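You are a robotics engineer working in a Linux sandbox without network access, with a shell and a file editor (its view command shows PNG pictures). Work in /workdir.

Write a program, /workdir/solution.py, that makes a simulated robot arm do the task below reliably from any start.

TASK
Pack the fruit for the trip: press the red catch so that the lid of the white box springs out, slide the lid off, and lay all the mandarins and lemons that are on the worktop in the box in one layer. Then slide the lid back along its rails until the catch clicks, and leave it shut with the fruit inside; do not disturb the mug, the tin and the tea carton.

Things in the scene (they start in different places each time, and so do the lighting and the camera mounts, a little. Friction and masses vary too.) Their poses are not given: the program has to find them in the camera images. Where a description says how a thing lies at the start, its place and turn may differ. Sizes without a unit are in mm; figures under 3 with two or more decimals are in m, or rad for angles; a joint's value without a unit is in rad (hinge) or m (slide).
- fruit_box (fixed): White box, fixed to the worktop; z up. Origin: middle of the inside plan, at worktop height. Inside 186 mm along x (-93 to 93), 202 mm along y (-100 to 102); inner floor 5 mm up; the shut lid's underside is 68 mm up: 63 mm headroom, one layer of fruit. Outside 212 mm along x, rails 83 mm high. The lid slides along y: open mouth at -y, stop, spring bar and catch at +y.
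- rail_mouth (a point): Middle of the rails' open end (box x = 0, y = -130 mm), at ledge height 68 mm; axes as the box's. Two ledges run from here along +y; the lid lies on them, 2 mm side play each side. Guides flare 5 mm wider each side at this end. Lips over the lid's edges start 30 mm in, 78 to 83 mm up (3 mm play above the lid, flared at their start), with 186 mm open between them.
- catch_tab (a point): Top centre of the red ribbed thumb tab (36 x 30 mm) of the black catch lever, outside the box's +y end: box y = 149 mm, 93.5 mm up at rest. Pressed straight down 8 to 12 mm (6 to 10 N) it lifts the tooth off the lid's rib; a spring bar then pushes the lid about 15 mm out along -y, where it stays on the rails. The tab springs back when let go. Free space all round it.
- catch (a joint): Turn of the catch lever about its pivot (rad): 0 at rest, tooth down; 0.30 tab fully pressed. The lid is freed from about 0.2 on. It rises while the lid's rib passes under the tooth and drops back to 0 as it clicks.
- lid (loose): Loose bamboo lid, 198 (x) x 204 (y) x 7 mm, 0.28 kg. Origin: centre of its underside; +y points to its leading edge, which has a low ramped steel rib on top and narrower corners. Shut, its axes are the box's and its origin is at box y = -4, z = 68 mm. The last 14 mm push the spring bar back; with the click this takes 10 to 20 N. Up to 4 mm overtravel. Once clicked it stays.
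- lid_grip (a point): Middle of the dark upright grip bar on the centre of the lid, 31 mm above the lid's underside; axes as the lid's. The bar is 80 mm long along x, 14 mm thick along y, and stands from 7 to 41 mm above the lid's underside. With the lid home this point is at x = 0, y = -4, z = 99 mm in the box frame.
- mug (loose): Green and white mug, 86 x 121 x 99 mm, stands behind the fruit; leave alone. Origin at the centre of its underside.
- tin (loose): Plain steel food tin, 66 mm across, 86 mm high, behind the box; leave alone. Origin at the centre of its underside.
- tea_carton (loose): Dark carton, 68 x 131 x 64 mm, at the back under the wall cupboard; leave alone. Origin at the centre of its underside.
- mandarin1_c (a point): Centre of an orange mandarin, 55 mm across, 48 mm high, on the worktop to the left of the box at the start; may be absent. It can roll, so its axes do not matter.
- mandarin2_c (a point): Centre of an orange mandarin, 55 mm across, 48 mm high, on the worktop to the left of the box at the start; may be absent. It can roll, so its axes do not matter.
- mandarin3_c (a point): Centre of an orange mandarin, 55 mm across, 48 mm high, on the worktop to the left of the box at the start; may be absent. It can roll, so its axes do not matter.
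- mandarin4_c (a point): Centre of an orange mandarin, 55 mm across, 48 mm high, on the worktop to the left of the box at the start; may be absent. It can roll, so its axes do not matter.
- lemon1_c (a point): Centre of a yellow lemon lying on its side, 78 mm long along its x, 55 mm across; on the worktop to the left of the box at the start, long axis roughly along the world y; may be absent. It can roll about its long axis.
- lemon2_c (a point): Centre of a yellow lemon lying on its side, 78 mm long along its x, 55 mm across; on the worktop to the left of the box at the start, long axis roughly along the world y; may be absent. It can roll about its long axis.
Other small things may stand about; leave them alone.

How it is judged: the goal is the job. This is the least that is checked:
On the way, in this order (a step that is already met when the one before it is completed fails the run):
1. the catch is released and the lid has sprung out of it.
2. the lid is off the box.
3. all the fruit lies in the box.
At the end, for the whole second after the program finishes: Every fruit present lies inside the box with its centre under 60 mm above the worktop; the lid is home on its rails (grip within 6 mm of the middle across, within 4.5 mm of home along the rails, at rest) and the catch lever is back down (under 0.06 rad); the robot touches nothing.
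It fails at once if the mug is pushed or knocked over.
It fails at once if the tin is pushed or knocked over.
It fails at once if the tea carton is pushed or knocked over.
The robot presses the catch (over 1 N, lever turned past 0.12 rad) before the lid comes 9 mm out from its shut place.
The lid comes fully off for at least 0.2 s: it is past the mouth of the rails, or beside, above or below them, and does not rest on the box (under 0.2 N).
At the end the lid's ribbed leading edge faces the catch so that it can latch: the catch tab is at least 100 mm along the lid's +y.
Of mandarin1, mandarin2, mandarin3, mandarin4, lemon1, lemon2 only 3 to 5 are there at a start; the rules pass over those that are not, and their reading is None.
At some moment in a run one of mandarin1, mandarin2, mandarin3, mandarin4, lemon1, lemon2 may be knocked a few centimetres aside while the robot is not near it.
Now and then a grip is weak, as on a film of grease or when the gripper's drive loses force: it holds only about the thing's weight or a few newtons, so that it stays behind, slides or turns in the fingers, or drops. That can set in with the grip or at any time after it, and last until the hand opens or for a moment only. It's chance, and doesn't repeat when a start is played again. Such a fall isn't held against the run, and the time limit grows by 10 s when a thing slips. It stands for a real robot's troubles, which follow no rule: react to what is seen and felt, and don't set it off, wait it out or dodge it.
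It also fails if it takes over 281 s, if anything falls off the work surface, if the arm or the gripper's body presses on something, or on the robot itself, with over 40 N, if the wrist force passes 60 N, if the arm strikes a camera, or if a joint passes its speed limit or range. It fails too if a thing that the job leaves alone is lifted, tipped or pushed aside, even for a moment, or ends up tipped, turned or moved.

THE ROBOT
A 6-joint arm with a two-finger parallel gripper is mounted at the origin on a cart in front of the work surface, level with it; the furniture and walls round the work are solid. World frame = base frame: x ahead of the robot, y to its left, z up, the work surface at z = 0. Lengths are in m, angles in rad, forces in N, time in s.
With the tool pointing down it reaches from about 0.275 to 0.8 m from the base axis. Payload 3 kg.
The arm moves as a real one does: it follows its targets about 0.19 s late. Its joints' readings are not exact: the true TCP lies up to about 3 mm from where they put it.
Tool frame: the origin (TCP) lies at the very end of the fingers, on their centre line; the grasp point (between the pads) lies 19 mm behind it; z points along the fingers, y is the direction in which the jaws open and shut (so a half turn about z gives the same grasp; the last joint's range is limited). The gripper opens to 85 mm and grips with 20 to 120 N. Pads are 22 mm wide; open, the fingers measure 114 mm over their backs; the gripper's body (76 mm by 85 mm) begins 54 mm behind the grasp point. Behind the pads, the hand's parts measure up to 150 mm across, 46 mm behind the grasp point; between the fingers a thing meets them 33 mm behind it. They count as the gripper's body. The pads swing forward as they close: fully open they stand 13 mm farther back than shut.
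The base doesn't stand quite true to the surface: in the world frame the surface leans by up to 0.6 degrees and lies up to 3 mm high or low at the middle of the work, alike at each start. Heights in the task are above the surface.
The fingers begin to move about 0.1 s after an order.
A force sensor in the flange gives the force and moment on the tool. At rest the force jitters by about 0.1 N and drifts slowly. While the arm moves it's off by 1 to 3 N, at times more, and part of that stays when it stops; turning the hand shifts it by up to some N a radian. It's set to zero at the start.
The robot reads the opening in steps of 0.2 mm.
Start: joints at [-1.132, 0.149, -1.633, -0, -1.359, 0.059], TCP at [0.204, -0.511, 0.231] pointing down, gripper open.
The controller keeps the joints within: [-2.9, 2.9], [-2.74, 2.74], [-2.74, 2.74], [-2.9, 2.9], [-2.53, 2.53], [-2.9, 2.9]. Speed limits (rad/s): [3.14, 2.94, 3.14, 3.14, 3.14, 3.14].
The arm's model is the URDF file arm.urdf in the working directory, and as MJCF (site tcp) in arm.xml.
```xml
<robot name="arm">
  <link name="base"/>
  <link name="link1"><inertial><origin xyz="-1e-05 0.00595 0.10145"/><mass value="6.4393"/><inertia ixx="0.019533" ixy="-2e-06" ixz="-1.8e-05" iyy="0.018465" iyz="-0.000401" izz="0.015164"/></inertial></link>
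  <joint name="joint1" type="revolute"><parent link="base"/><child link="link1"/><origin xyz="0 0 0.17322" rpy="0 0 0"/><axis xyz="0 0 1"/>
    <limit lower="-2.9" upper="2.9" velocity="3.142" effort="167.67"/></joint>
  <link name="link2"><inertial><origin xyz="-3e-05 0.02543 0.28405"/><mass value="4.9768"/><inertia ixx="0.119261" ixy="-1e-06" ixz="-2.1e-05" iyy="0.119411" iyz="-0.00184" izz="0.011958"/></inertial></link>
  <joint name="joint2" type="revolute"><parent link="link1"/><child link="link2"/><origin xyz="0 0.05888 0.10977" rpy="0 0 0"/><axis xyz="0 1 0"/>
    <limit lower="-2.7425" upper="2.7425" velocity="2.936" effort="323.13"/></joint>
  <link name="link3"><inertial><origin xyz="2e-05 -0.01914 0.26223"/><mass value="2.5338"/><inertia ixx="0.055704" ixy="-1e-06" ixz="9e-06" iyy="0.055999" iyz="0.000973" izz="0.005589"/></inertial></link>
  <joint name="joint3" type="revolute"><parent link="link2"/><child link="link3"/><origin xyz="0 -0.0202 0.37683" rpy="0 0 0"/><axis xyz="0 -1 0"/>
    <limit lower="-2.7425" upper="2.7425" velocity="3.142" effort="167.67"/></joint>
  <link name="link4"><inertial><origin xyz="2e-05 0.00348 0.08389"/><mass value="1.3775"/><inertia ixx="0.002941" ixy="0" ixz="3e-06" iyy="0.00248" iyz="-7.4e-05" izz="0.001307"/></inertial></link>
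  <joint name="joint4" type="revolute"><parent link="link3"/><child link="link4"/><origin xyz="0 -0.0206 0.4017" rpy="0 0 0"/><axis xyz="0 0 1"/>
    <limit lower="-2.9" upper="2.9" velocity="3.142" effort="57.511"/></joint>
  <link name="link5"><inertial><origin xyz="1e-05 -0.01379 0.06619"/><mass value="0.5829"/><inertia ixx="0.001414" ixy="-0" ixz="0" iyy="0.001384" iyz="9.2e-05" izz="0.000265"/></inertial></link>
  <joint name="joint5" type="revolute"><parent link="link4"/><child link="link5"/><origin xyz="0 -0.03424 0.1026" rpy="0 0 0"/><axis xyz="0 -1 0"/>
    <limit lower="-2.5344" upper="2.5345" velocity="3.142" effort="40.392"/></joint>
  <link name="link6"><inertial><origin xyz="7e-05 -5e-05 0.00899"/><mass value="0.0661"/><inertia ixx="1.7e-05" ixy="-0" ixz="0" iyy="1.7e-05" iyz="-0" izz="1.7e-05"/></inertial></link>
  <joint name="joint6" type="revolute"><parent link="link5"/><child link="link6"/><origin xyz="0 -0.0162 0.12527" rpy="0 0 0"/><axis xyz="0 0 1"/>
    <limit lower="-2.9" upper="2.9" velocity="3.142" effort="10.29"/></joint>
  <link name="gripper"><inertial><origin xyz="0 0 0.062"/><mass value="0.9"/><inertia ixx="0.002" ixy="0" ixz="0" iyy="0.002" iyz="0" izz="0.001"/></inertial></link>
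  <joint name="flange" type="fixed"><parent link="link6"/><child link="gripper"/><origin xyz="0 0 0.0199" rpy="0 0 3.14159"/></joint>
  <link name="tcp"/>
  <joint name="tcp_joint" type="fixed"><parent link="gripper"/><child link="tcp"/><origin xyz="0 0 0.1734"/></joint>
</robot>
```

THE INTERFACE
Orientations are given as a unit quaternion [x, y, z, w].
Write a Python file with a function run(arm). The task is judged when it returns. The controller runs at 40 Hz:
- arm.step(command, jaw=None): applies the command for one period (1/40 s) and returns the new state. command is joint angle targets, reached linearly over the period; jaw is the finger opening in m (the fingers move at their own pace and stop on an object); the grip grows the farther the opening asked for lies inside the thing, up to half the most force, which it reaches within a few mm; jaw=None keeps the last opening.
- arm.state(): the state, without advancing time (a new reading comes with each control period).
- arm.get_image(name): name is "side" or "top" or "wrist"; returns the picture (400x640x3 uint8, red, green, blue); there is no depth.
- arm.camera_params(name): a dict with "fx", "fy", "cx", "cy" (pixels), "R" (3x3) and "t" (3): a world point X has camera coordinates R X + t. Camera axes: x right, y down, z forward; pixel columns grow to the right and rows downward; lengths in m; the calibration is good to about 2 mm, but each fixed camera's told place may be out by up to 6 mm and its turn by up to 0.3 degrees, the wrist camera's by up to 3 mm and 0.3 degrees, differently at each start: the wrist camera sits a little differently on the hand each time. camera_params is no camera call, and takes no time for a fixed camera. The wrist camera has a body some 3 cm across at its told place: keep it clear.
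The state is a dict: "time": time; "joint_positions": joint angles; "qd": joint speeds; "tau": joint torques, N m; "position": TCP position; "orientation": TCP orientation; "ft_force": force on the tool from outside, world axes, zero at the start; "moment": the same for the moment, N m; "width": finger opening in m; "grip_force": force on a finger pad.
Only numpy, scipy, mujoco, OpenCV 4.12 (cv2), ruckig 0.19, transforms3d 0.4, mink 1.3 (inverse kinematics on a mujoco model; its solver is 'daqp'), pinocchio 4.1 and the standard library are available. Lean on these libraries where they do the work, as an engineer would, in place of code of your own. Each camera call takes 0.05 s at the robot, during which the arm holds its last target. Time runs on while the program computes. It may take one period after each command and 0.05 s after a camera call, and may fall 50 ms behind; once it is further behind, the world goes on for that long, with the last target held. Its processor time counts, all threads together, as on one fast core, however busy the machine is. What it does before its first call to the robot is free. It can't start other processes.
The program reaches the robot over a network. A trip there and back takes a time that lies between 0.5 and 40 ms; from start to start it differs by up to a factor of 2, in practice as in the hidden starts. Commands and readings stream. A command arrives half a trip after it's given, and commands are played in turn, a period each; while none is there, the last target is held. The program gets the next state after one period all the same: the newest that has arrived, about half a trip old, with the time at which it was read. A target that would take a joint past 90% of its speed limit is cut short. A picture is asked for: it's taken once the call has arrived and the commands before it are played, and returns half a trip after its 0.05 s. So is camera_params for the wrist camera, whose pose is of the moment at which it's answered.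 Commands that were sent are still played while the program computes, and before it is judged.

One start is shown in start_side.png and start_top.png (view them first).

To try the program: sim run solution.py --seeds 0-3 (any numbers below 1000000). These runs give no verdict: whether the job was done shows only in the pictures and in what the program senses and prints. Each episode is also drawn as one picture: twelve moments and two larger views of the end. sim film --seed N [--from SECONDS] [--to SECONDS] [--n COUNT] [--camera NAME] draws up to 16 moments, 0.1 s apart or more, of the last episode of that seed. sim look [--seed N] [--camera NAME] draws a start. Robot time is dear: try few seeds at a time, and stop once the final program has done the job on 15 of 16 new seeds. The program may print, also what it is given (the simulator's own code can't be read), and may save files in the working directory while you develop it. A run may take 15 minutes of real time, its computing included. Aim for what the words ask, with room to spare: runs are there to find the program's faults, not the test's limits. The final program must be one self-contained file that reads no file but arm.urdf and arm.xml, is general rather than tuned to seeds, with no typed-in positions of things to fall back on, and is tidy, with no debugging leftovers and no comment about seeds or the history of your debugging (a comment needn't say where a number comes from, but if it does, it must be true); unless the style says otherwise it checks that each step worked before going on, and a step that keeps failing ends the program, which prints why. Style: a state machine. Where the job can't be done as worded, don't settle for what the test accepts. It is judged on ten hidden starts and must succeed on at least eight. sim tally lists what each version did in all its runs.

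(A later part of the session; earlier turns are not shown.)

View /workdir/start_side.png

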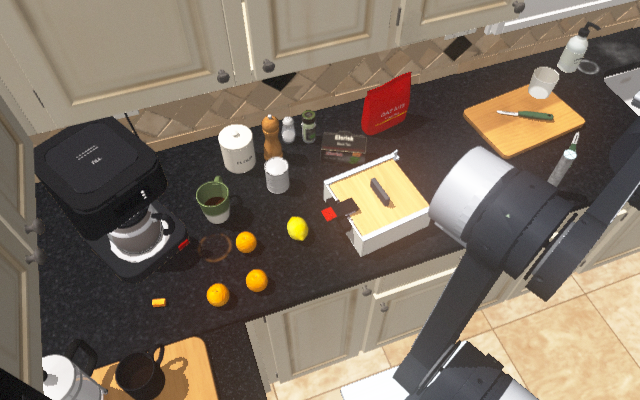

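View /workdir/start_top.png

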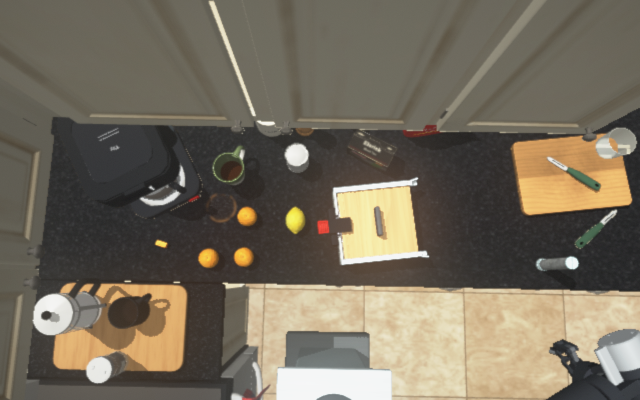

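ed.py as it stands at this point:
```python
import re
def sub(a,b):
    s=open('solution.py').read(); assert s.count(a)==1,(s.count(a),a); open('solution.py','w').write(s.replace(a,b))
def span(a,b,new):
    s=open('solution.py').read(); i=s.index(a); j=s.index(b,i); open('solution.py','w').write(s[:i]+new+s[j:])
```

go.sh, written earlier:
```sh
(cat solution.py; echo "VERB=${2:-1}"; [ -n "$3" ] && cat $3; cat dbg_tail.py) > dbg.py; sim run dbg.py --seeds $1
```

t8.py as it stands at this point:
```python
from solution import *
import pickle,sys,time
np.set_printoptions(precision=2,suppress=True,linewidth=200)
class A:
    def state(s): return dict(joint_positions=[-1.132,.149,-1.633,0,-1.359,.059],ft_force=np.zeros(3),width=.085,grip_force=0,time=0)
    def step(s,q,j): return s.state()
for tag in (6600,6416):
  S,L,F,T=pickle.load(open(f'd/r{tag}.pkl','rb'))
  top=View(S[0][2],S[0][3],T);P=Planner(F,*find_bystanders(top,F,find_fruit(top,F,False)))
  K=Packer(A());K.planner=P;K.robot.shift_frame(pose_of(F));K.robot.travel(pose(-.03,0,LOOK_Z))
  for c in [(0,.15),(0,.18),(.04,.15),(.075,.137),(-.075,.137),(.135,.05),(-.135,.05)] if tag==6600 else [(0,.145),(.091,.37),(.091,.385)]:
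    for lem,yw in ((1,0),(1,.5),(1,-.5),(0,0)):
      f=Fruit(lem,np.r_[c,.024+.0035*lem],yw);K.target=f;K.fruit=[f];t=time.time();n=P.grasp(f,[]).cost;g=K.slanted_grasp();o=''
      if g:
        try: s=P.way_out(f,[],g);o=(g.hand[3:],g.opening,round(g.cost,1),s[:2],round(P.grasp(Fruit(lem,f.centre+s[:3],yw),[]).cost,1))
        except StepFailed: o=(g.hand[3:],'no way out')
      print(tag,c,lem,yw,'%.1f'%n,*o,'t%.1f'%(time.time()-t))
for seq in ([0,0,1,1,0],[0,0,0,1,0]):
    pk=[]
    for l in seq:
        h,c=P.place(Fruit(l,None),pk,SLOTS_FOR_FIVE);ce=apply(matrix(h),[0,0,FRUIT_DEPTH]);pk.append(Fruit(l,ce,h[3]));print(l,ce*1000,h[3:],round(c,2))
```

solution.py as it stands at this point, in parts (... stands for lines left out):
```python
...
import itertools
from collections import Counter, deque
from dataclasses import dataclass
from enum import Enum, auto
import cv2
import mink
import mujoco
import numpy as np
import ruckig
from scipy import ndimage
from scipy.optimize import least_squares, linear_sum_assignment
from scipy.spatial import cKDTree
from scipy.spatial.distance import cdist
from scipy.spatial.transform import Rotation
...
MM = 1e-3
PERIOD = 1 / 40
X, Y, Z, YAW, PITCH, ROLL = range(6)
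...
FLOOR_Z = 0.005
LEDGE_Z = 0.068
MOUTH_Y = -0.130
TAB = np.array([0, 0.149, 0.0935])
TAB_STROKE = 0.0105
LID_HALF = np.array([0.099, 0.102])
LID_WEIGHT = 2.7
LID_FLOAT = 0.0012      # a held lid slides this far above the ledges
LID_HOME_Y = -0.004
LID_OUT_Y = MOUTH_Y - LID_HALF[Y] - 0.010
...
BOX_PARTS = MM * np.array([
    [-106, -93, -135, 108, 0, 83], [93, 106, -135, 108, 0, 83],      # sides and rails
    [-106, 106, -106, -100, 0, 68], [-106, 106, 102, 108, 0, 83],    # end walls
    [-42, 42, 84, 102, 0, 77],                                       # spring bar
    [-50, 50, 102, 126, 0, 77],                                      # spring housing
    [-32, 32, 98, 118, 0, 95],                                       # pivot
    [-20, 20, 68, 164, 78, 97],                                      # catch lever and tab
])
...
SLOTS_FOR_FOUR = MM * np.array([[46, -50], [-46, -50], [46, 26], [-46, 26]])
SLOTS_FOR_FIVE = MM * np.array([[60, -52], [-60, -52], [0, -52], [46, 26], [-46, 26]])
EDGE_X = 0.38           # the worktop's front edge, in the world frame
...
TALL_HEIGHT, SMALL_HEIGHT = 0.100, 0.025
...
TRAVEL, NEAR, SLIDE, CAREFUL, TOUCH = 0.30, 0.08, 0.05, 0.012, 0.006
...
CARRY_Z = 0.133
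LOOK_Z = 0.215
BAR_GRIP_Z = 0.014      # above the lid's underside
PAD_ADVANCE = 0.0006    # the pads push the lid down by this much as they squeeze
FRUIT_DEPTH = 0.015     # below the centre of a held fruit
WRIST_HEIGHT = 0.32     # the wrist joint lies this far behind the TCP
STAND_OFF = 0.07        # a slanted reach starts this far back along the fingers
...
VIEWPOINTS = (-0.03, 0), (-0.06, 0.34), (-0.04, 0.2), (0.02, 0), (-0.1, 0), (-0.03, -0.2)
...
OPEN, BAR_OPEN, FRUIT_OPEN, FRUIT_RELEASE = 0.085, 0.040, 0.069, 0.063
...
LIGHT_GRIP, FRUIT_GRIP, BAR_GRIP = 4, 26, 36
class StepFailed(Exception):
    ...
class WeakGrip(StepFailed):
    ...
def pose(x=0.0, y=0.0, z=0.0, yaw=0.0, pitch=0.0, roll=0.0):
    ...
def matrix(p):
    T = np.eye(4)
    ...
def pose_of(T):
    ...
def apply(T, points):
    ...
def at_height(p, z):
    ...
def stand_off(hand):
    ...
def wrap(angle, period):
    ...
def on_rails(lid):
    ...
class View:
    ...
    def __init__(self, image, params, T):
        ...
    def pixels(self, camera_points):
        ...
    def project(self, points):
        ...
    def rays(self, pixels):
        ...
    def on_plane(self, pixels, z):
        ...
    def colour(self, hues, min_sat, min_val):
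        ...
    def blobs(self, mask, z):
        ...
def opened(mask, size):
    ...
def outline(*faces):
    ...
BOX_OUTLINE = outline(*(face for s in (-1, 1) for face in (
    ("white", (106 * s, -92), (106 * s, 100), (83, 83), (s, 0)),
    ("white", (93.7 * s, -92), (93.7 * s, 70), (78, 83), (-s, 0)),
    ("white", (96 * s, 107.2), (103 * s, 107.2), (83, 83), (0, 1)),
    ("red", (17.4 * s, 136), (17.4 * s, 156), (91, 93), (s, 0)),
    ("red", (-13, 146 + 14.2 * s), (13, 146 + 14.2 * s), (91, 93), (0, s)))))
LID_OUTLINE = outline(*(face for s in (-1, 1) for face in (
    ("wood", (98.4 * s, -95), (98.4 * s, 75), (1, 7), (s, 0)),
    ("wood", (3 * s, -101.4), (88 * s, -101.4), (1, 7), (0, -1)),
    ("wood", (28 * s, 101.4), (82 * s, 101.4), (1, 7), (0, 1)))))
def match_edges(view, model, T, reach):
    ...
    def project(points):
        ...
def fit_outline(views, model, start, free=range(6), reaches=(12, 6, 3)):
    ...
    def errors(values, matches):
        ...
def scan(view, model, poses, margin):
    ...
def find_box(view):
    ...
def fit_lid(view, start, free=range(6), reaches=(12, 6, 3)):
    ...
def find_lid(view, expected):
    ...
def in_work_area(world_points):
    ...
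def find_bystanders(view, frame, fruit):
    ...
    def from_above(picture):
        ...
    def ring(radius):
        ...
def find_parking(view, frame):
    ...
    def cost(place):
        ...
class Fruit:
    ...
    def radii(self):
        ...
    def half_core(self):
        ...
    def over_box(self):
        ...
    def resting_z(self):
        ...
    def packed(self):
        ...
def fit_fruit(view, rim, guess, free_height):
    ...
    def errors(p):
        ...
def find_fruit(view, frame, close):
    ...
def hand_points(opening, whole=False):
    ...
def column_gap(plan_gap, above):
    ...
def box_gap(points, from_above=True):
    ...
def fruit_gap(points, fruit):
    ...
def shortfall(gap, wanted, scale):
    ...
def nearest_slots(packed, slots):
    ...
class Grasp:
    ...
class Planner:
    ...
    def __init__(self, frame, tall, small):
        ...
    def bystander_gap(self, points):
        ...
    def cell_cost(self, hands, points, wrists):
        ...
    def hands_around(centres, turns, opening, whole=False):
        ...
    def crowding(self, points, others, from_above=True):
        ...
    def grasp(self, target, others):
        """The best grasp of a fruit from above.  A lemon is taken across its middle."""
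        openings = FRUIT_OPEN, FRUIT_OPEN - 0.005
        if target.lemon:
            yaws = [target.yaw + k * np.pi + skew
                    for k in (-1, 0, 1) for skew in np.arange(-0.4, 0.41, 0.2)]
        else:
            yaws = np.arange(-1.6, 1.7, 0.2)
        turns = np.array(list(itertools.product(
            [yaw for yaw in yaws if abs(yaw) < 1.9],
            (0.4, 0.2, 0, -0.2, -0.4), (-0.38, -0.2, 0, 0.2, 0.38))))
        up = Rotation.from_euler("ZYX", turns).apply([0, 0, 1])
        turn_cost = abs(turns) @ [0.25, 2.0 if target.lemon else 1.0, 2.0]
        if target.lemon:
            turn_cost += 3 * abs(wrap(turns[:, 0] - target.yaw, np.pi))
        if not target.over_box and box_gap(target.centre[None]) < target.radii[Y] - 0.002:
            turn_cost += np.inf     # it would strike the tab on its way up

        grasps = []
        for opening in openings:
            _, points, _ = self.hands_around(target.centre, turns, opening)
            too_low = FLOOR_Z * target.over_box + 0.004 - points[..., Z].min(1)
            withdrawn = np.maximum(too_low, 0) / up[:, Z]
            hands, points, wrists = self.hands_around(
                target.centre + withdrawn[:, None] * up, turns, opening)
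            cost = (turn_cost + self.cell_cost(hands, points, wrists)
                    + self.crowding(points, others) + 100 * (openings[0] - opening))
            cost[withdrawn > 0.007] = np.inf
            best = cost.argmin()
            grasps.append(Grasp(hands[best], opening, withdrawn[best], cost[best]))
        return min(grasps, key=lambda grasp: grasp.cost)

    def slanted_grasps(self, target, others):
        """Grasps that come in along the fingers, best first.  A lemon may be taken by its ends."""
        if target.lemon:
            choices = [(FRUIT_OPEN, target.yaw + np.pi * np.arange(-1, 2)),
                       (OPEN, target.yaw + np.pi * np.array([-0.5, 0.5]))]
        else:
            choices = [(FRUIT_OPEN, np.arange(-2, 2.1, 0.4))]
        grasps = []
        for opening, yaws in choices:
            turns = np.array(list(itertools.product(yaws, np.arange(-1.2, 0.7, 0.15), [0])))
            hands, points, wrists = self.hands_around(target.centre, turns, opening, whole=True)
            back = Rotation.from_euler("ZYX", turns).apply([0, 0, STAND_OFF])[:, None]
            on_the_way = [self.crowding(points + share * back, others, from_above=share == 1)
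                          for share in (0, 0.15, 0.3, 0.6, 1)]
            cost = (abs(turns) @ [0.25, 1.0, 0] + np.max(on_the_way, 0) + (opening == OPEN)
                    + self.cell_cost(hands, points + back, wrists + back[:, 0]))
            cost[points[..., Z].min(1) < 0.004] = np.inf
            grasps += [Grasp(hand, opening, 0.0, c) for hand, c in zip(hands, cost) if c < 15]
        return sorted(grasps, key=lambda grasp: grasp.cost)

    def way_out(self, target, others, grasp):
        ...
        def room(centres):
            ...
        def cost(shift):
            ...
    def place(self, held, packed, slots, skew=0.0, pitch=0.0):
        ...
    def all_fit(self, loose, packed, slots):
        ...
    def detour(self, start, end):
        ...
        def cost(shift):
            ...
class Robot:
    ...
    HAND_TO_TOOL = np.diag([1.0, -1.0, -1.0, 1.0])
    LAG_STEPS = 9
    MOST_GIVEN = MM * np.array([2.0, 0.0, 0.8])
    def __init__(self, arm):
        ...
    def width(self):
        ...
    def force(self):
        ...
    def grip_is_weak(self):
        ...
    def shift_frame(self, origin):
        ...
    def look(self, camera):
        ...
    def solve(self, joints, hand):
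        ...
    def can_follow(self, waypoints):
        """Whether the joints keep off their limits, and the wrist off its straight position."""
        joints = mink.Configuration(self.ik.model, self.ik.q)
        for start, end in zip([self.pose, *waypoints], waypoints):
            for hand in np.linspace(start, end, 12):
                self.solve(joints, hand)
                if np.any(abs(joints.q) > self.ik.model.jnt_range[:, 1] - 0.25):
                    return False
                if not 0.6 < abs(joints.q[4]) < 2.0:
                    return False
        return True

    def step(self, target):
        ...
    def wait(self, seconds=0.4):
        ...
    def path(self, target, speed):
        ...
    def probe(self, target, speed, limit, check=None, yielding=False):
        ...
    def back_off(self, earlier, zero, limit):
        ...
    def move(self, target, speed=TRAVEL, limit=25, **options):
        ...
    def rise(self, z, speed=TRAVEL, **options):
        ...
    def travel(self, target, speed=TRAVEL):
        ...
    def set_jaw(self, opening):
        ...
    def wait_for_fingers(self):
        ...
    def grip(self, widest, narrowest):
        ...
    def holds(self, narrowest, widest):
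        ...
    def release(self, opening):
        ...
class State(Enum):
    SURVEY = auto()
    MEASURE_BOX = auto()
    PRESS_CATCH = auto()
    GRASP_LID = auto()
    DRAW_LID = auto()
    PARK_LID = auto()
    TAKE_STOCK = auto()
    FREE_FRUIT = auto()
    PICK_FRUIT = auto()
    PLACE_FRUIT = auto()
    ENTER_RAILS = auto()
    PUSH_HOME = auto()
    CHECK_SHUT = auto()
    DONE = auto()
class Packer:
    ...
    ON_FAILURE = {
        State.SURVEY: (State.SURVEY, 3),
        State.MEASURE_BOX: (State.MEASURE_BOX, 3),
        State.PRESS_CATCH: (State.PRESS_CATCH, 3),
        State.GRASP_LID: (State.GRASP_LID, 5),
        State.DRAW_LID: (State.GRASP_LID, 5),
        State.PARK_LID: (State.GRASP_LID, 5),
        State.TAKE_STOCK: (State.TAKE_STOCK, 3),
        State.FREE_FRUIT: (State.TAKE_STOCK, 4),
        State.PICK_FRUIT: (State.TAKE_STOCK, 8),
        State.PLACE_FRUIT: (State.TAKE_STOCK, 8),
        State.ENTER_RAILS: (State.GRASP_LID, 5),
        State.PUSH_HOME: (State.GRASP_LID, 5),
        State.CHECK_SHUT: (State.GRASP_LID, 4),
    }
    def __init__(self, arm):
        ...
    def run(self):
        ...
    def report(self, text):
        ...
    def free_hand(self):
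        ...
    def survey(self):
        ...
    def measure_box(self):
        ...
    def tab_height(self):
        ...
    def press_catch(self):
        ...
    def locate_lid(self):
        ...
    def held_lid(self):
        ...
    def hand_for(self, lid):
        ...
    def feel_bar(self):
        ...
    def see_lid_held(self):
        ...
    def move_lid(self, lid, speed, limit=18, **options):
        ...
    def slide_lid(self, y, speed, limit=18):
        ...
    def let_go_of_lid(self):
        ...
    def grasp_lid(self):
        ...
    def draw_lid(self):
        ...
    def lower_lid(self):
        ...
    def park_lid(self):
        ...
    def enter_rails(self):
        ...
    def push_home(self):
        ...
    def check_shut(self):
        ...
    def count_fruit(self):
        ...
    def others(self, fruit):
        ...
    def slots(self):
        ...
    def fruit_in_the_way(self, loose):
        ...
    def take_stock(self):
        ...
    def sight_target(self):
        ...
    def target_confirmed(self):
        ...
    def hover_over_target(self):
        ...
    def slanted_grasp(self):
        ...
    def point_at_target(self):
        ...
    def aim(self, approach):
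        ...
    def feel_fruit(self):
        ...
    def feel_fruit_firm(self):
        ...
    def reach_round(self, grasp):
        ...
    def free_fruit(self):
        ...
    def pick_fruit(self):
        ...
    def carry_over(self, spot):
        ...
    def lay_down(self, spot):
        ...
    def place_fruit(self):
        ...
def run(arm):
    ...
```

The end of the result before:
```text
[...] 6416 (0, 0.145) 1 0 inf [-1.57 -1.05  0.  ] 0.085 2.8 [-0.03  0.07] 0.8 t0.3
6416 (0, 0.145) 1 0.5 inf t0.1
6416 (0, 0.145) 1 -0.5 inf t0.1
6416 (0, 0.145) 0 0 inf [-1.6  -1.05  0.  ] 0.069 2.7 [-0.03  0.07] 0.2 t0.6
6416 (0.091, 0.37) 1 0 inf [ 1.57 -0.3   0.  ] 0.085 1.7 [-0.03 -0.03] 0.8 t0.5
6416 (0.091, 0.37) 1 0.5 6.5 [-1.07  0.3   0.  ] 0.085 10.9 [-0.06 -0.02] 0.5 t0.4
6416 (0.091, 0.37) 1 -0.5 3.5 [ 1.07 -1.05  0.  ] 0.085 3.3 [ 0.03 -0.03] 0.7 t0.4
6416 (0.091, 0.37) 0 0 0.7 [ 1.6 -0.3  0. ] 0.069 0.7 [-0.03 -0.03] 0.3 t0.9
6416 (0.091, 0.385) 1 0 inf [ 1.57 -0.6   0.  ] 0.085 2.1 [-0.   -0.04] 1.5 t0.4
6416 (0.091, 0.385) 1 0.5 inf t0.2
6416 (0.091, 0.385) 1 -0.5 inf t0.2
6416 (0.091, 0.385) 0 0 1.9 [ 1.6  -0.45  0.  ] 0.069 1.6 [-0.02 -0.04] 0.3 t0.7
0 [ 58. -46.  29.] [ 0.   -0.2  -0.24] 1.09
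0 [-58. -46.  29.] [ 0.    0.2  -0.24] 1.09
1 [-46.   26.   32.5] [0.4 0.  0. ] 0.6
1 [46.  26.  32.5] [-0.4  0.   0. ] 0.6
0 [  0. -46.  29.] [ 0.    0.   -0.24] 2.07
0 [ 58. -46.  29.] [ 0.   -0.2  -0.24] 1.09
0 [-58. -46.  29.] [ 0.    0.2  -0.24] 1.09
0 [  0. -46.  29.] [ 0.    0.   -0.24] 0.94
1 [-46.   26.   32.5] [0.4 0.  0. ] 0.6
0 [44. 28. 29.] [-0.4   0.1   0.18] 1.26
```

```bash
cd /workdir; cat > t11.py <<'E'
exec(open('t8.py').read().split('  for c in [')[0].replace('(6600,6416)','(6600,)'))
for c in ((0,.15),(.075,.137)):
  f=Fruit(0,np.r_[c,.024])
  for yaw in (-1.6,-1.4,-1.2,-.8):
    for p in (-.9,-1.05,-1.2):
      h,pts,w=P.hands_around(f.centre,np.array([[yaw,p,0]]),.069,True);b=stand_off(h[0])[:3]-h[0,:3]
      j=mink.Configuration(K.robot.ik.model,K.robot.ik.q);Q=[]
      W=[K.robot.pose,at_height(stand_off(h[0]),CARRY_Z),stand_off(h[0]),h[0]]
      for a,e in zip(W,W[1:]):
        for x in np.linspace(a,e,12): K.robot.solve(j,x);Q.append(j.q.copy())
      Q=np.array(Q)
      print(c,yaw,p,'box',1000*np.r_[box_gap(pts,False),box_gap(pts+b)],'by',1000*P.bystander_gap(pts),'floor %.0f'%(1000*pts[...,2].min()),P.cell_cost(h,pts+b,w+b),Q.min(0)[3:],Q.max(0)[3:])
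E
python3 t11.py
```

```text
(0, 0.15) -1.6 -0.9 box [ 7.36 26.75] by [15.14] floor 11 [13.81] [-0.78 -1.57 -0.17] [ 0.01 -0.93  2.46]
(0, 0.15) -1.6 -1.05 box [10.67 33.36] by [15.04] floor 11 [24.92] [-0.85 -1.66 -0.17] [ 0.01 -0.89  2.52]
(0, 0.15) -1.6 -1.2 box [11.67 38.88] by [14.76] floor 10 [34.51] [-0.94 -1.76 -0.17] [ 0.01 -0.85  2.56]
(0, 0.15) -1.4 -0.9 box [ 3.86 21.59] by [44.15] floor 11 [0.] [-0.9  -1.43 -0.17] [ 0.01 -0.9   2.43]
(0, 0.15) -1.4 -1.05 box [ 4.57 27.26] by [41.17] floor 11 [0.] [-0.99 -1.52 -0.17] [ 0.01 -0.85  2.51]
(0, 0.15) -1.4 -1.2 box [ 5.56 32.7 ] by [39.32] floor 10 [0.] [-1.06 -1.62 -0.17] [ 0.01 -0.81  2.58]
(0, 0.15) -1.2 -0.9 box [-4.02 27.4 ] by [49.44] floor 11 [0.] [-1.05 -1.34 -0.17] [ 0.01 -0.85  2.42]
(0, 0.15) -1.2 -1.05 box [-3.34 29.8 ] by [47.66] floor 11 [0.] [-1.15 -1.38 -0.17] [ 0.01 -0.8   2.53]
(0, 0.15) -1.2 -1.2 box [-2.41 31.8 ] by [46.73] floor 10 [0.] [-1.22 -1.48 -0.17] [ 0.01 -0.76  2.62]
(0, 0.15) -0.8 -0.9 box [-11.45  23.17] by [73.12] floor 11 [0.] [-1.45 -1.34 -0.17] [ 0.01 -0.72  2.44]
(0, 0.15) -0.8 -1.05 box [-11.84  27.92] by [73.54] floor 11 [0.] [-1.6  -1.34 -0.17] [ 0.01 -0.67  2.62]
(0, 0.15) -0.8 -1.2 box [-11.94  31.88] by [73.69] floor 10 [0.] [-1.69 -1.34 -0.17] [ 0.02 -0.62  2.76]
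(0.075, 0.137) -1.6 -0.9 box [-0.75 16.35] by [0.12] floor 11 [16.27] [-0.8  -1.59 -0.17] [ 0.01 -0.92  2.36]
(0.075, 0.137) -1.6 -1.05 box [-0.03 22.67] by [0.12] floor 11 [46.11] [-0.89 -1.68 -0.17] [ 0.01 -0.88  2.41]
(0.075, 0.137) -1.6 -1.2 box [ 0.97 28.19] by [0.12] floor 10 [76.53] [-0.98 -1.77 -0.17] [ 0.01 -0.84  2.45]
(0.075, 0.137) -1.4 -0.9 box [-9.14  6.89] by [0.16] floor 11 [15.95] [-0.92 -1.43 -0.17] [ 0.01 -0.89  2.33]
(0.075, 0.137) -1.4 -1.05 box [-8.43 13.41] by [0.04] floor 11 [22.62] [-1.02 -1.51 -0.17] [ 0.01 -0.84  2.41]
(0.075, 0.137) -1.4 -1.2 box [-7.44 18.85] by [0.08] floor 10 [27.9] [-1.11 -1.6  -0.17] [ 0.01 -0.79  2.48]
(0.075, 0.137) -1.2 -0.9 box [-10.65  -1.72] by [0.26] floor 11 [0.] [-1.06 -1.34 -0.17] [ 0.01 -0.83  2.32]
(0.075, 0.137) -1.2 -1.05 box [-11.69   2.25] by [0.6] floor 11 [0.] [-1.18 -1.35 -0.17] [ 0.01 -0.78  2.43]
(0.075, 0.137) -1.2 -1.2 box [-11.7    7.39] by [0.27] floor 10 [0.] [-1.27 -1.44 -0.17] [ 0.01 -0.74  2.52]
(0.075, 0.137) -0.8 -0.9 box [-11.9  -19.23] by [8.77] floor 11 [0.] [-1.46 -1.34 -0.17] [ 0.01 -0.69  2.35]
(0.075, 0.137) -0.8 -1.05 box [-11.84 -18.68] by [9.08] floor 11 [0.] [-1.63 -1.34 -0.17] [ 0.01 -0.63  2.54]
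(0.075, 0.137) -0.8 -1.2 box [-11.29 -16.68] by [9.58] floor 10 [0.] [-1.75 -1.34 -0.17] [ 0.02 -0.59  2.68]
```

```bash
cd /workdir; python3 - <<'E'
from ed import *
span('            choices = [(FRUIT_OPEN, target.yaw','        grasps = []\n        for opening, yaws','''            axes = target.yaw + np.array([-0.3, -0.15, 0, 0.15, 0.3])
            choices = [(FRUIT_OPEN, np.r_[axes, axes - np.copysign(np.pi, target.yaw)]),
                       (OPEN, np.r_[axes - np.pi / 2, axes + np.pi / 2])]
        else:
            choices = [(FRUIT_OPEN, np.arange(-12, 13) * np.pi / 20)]
''')
sub('''            cost[points[..., Z].min(1) < 0.004] = np.inf
''','''            cost += target.lemon * 4 * abs(wrap(turns[:, 0] - target.yaw, np.pi / 2))
            cost[points[..., Z].min(1) < 0.004] = np.inf
''')
sub('jnt_range[:, 1] - 0.25','jnt_range[:, 1] - 0.2')
E
python3 t8.py | grep -v '^[01] \['; bash go.sh 207 1; bash go.sh 205 1
```

```text
6600 (0, 0.15) 1 0 inf [-1.42 -0.9   0.  ] 0.085 4.7 [-0.03  0.07] 0.6 t0.8
6600 (0, 0.15) 1 0.5 inf [-1.37 -0.9   0.  ] 0.085 4.3 [-0.03  0.07] 0.9 t0.8
6600 (0, 0.15) 1 -0.5 inf t0.6
6600 (0, 0.15) 0 0 inf [-1.41 -0.9   0.  ] 0.069 2.6 [-0.03  0.07] 0.1 t1.2
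6600 (0, 0.18) 1 0 inf [-1.57 -0.45  0.  ] 0.085 1.9 [-0.06  0.06] 0.0 t0.7
6600 (0, 0.18) 1 0.5 inf [-1.07 -0.75  0.  ] 0.085 2.0 [-0.02  0.06] 0.5 t0.7
6600 (0, 0.18) 1 -0.5 inf [-0.65 -0.75  0.  ] 0.069 1.6 [0.   0.06] 0.6 t0.8
6600 (0, 0.18) 0 0 inf [-1.57 -0.45  0.  ] 0.069 0.9 [-0.06  0.06] 0.0 t1.1
6600 (0.04, 0.15) 1 0 inf t0.5
6600 (0.04, 0.15) 1 0.5 inf t0.5
6600 (0.04, 0.15) 1 -0.5 inf t0.5
6600 (0.04, 0.15) 0 0 inf t0.7
6600 (0.075, 0.137) 1 0 inf t0.5
6600 (0.075, 0.137) 1 0.5 inf t0.6
6600 (0.075, 0.137) 1 -0.5 inf t0.5
6600 (0.075, 0.137) 0 0 inf t0.6
6600 (-0.075, 0.137) 1 0 inf [-1.42 -0.75  0.  ] 0.085 2.7 [-0.04  0.04] 0.4 t0.7
6600 (-0.075, 0.137) 1 0.5 inf [-1.22 -0.6   0.  ] 0.085 2.9 [-0.04  0.04] 0.4 t0.7
6600 (-0.075, 0.137) 1 -0.5 inf t0.5
6600 (-0.075, 0.137) 0 0 inf [-1.26 -1.05  0.  ] 0.069 1.8 [-0.04  0.04] 0.1 t0.9
6600 (0.135, 0.05) 1 0 5.4 [ 0.   -0.15  0.  ] 0.069 7.4 [-0.   -0.04] 5.3 t0.5
6600 (0.135, 0.05) 1 0.5 4.8 t0.4
6600 (0.135, 0.05) 1 -0.5 27.5 t0.4
6600 (0.135, 0.05) 0 0 5.4 t0.5
6600 (-0.135, 0.05) 1 0 0.4 [ 0.   -0.15  0.  ] 0.069 0.2 [-0.02 -0.06] 0.0 t0.5
6600 (-0.135, 0.05) 1 0.5 1.6 [ 0.2  -0.15  0.  ] 0.069 1.4 [-0.02 -0.06] 0.5 t0.5
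6600 (-0.135, 0.05) 1 -0.5 1.6 [-0.2  -0.15  0.  ] 0.069 1.4 [-0.02 -0.06] 0.5 t0.6
6600 (-0.135, 0.05) 0 0 0.4 t0.8
6416 (0, 0.145) 1 0 inf [-1.57 -1.05  0.  ] 0.085 2.8 [-0.03  0.07] 0.8 t0.6
6416 (0, 0.145) 1 0.5 inf [-1.37 -1.2   0.  ] 0.085 5.7 [0.   0.08] 0.9 t0.6
6416 (0, 0.145) 1 -0.5 inf [-1.77 -1.05  0.  ] 0.085 6.6 [-0.07  0.03] 0.5 t0.6
6416 (0, 0.145) 0 0 inf [-1.57 -1.05  0.  ] 0.069 2.7 [-0.03  0.07] 0.2 t0.8
6416 (0.091, 0.37) 1 0 inf [ 1.57 -0.3   0.  ] 0.085 1.7 [-0.03 -0.03] 0.8 t0.8
6416 (0.091, 0.37) 1 0.5 6.5 [-1.37  0.3   0.  ] 0.085 4.0 [-0.03 -0.03] 0.7 t1.0
6416 (0.091, 0.37) 1 -0.5 3.5 [ 1.22 -0.45  0.  ] 0.085 2.5 [-0.03 -0.03] 1.0 t0.8
6416 (0.091, 0.37) 0 0 0.7 [ 1.57 -0.3   0.  ] 0.069 0.7 [-0.03 -0.03] 0.3 t1.2
6416 (0.091, 0.385) 1 0 inf [ 1.57 -0.6   0.  ] 0.085 2.1 [-0.   -0.04] 1.5 t0.8
6416 (0.091, 0.385) 1 0.5 inf [-1.37  0.45  0.  ] 0.085 7.4 [-0.04 -0.04] 0.5 t0.8
6416 (0.091, 0.385) 1 -0.5 inf [ 1.37 -1.05  0.  ] 0.085 4.6 [ 0.02 -0.04] 0.9 t0.8
6416 (0.091, 0.385) 0 0 1.9 [-1.57  0.45  0.  ] 0.069 1.8 [-0.   -0.04] 0.3 t1.2
seed 207: ran (151.68 s, 3.98 s of it while the program computed)
  peaks (forces smoothed over 0.04 s; joint_speed as a share of its limit): {'wrist_N': 25.35, 'joint_speed': 0.73}
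  printed:
      0.0 SURVEY      F[0. 0. 0.] [ 0. -4. 68.  0.  0.  0.] g0
      0.0 MEASURE_BOX F[2.9 3.1 1.5] [540.6 -69.4   3.    1.1   0.5   0.4][-1.7 -3.1 -0.6  0.1 -0.1  0. ] n=3 shut -4.8
      9.5 PRESS_CATCH F[4.3 5.6 4.1] [  0.  -24.1  68.    0.1   0.    0. ] g0
     19.2 GRASP_LID   F[2.2 1.4 7.2] [ -0.  -23.4  69.2   0.    0.    0. ] g23
     23.9 DRAW_LID    F[ 3.5  3.9 10.9] [  -0. -242.   70.    0.    0.    0.] g61
     29.2 PARK_LID    F[1.3 1.5 9.7] [   0.7 -241.5    0.    -0.1    0.     0. ] g0
     37.2 TAKE_STOCK  F[1.3 1.2 1.2] L(-34 482 27 y-23) L(3 191 28 y-19) M(-83 331 24)
     39.0 PICK_FRUIT  F[ 2.9  3.  13.8] [-78.2 330.5 133.    0.    0.    0. ] w50.7 g40
     48.9 PLACE_FRUIT F[2.2 2.6 9.1] [ 46.  -49.6  14.4   0.    0.  -13.8] zmin 17.2
     56.5 TAKE_STOCK  F[2.  1.9 1.5] M(45 -49 29) L(-33 482 27 y-23) L(-31 141 27 y-7)
     58.5 PICK_FRUIT  F[ 2.2  2.1 12.3] [-27.2 480.5 133.  -25.3   0.    0. ] w52.6 g37
     68.4 PLACE_FRUIT F[ 2.   4.2 10.4] [-46.  -53.6  17.9   0.    0.  -13.8] zmin 19.4
     76.7 TAKE_STOCK  F[1.  1.4 1.5] M(45 -49 29) L(-47 -56 32 y1) L(-31 141 27 y-8)
     78.7 FREE_FRUIT  F[ 5.4  5.6 10.4] [   0.7 -241.5    0.    -0.1    0.     0. ] g0
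     95.9 TAKE_STOCK  F[1.6 3.1 1.5] L(-85 196 27 y-19) M(45 -49 29) L(-48 -57 32 y1)
     98.1 PICK_FRUIT  F[ 3.1  1.8 15.4] [-85.9 196.3 133.  -17.7   0.    0. ] w52.6 g37
    106.7 PLACE_FRUIT F[ 4.   1.4 13.1] [-46.   26.   17.5  22.9   0.    0. ] zmin 16.9
    114.2 TAKE_STOCK  F[1.5 1.4 1.8] M(45 -49 29) L(-48 -56 32 y1) L(-47 27 32 y27)
    116.3 GRASP_LID   F[1.4 2.1 5.6] [   0.9 -241.6    1.2   -0.1    0.     0. ] g19
    122.4 DRAW_LID    F[3.9 1.4 5.8] [   0.9 -241.6    8.5   -0.1    0.     0. ] g53
    122.8 ENTER_RAILS F[0.6 0.8 2.2] [   0.9 -241.6   50.4   -0.1    0.     0. ] g0
    [123.5 s] ENTER_RAILS failed: the fingers do not hold the lid's bar
    126.1 GRASP_LID   F[1.6 1.4 6.6] [  -1.  -240.2    1.2   -0.1    0.     0. ] g23
    131.5 DRAW_LID    F[3.8 1.6 6.7] [  -1.  -240.2    8.6   -0.1    0.     0. ] g54
    131.9 ENTER_RAILS F[1.6 1.2 5.2] [  -0. -177.   69.    0.    0.    0.] g53
    139.4 PUSH_HOME   F[ 1.6 25.4  3.8] [-0.  -1.4 69.   0.   0.   0. ] g0
    148.6 CHECK_SHUT  F[1.  1.  1.6] [ 0.  -4.8 68.   0.   0.   0. ] g0
    [150.2 s] the lid is latched with 3 of 3 fruit in the box
    tag 4799
seed 207 drawn, picture: /workdir/pics/film_27_207.png
1 run
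seed 205: ran (164.17 s, 5.06 s of it while the program computed)
  peaks (forces smoothed over 0.04 s; joint_speed as a share of its limit): {'wrist_N': 25.1, 'joint_speed': 0.76}
  printed:
      0.0 SURVEY      F[0. 0. 0.] [ 0. -4. 68.  0.  0.  0.] g0
      0.0 MEASURE_BOX F[1.7 2.5 1.3] [ 515.3 -127.     3.4   -7.7    0.5    0.5][-1.6 -3.4 -0.7  0.1  0.1 -0.1] n=5 shut -4.7
      9.6 PRESS_CATCH F[4.3 6.  4.4] [  0.  -23.3  68.    0.    0.    0. ] g0
     19.5 GRASP_LID   F[1.8 1.7 7.3] [  0.  -22.7  69.2   0.   -0.   -0. ] g23
     24.2 DRAW_LID    F[ 4.8  3.7 10.9] [   0. -242.   70.    0.   -0.   -0.] g52
     29.4 PARK_LID    F[ 1.6  1.4 10.4] [   5.7 -241.9    0.     0.1    0.     0. ] g0
     38.0 TAKE_STOCK  F[1.4 1.4 1.9] L(-120 509 27 y28) M(-106 286 24) M(13 447 24) M(-7 398 24) M(-3 291 24)
     39.9 PICK_FRUIT  F[ 3.1  1.7 15.6] [-103.3  286.2  133.     0.    -0.    -0. ] w50.4 g39
     49.5 PLACE_FRUIT F[2.  1.4 7.6] [ 60.9 -49.6  14.7  -0.  -11.5 -13.8] zmin 18.3
     56.6 TAKE_STOCK  F[1.6 1.2 1.4] M(61 -50 29) L(-120 509 27 y29) M(13 447 24) M(-7 398 24) M(-3 291 24)
     58.7 PICK_FRUIT  F[ 2.9  2.4 12.9] [ -0.1 290.6 133.    0.   -0.   -0. ] w48.8 g37
     68.3 PLACE_FRUIT F[2.3 1.7 8.5] [-60.9 -49.6  14.7   0.   11.5 -13.8] zmin 18.0
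     75.5 TAKE_STOCK  F[1.5 1.2 1.8] M(61 -50 29) M(-63 -50 29) L(-120 509 27 y28) M(13 447 24) M(-7 398 24)
     77.5 PICK_FRUIT  F[ 2.6  1.7 11.4] [  0.5 401.8 133.   45.8 -22.9  -0. ] w51.1 g38
     87.3 PLACE_FRUIT F[ 2.4  4.  16.5] [  0.  -49.6  14.4   0.    0.  -13.8] zmin 19.3
     94.8 TAKE_STOCK  F[1.2 1.5 1.3] M(61 -50 29) M(-11 -51 29) M(-63 -50 29) L(-120 509 27 y29) M(13 447 24)
     96.8 PICK_FRUIT  F[ 3.   1.9 10.8] [ 19.6 452.  133.  -50.4 -22.9  21.8] w51.1 g34
    108.1 PLACE_FRUIT F[ 4.2  2.1 20.2] [-45.7  28.5  20.6  22.9  -5.7  10.3] zmin 26.1
    115.2 TAKE_STOCK  F[1.7 1.1 0.9] M(60 -50 29) M(-11 -51 29) M(-49 24 29) M(-63 -50 29) L(-120 509 27 y28)
    117.3 PICK_FRUIT  F[ 2.7  2.4 14.2] [-114.9  509.7  133.    25.9   -0.    -0. ] w52.3 g38
    127.5 PLACE_FRUIT F[ 2.4  2.1 10.4] [ 46.   26.   17.5 -22.9   0.    0. ] zmin 18.1
    135.8 TAKE_STOCK  F[1.4 1.5 2. ] L(44 26 32 y-19) M(60 -50 29) M(-11 -51 29) M(-49 24 29) M(-63 -50 29)
    137.8 GRASP_LID   F[1.9 2.1 6.8] [   5.9 -242.2    1.2    0.1   -0.    -0. ] g23
    143.9 DRAW_LID    F[4.5 2.2 6.6] [   5.9 -242.2    8.6    0.1   -0.    -0. ] g53
    144.4 ENTER_RAILS F[1.2 1.1 3. ] [   0. -177.   69.    0.   -0.   -0.] g53
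    152.0 PUSH_HOME   F[ 2.4 25.2  3.8] [ 0.  -1.8 69.   0.  -0.  -0. ] g0
    161.1 CHECK_SHUT  F[0.7 1.1 1.5] [ 0.  -4.6 68.   0.   0.   0. ] g0
    [162.7 s] the lid is latched with 5 of 5 fruit in the box
    tag 7974
seed 205 drawn, picture: /workdir/pics/film_28_205.png
1 run
```

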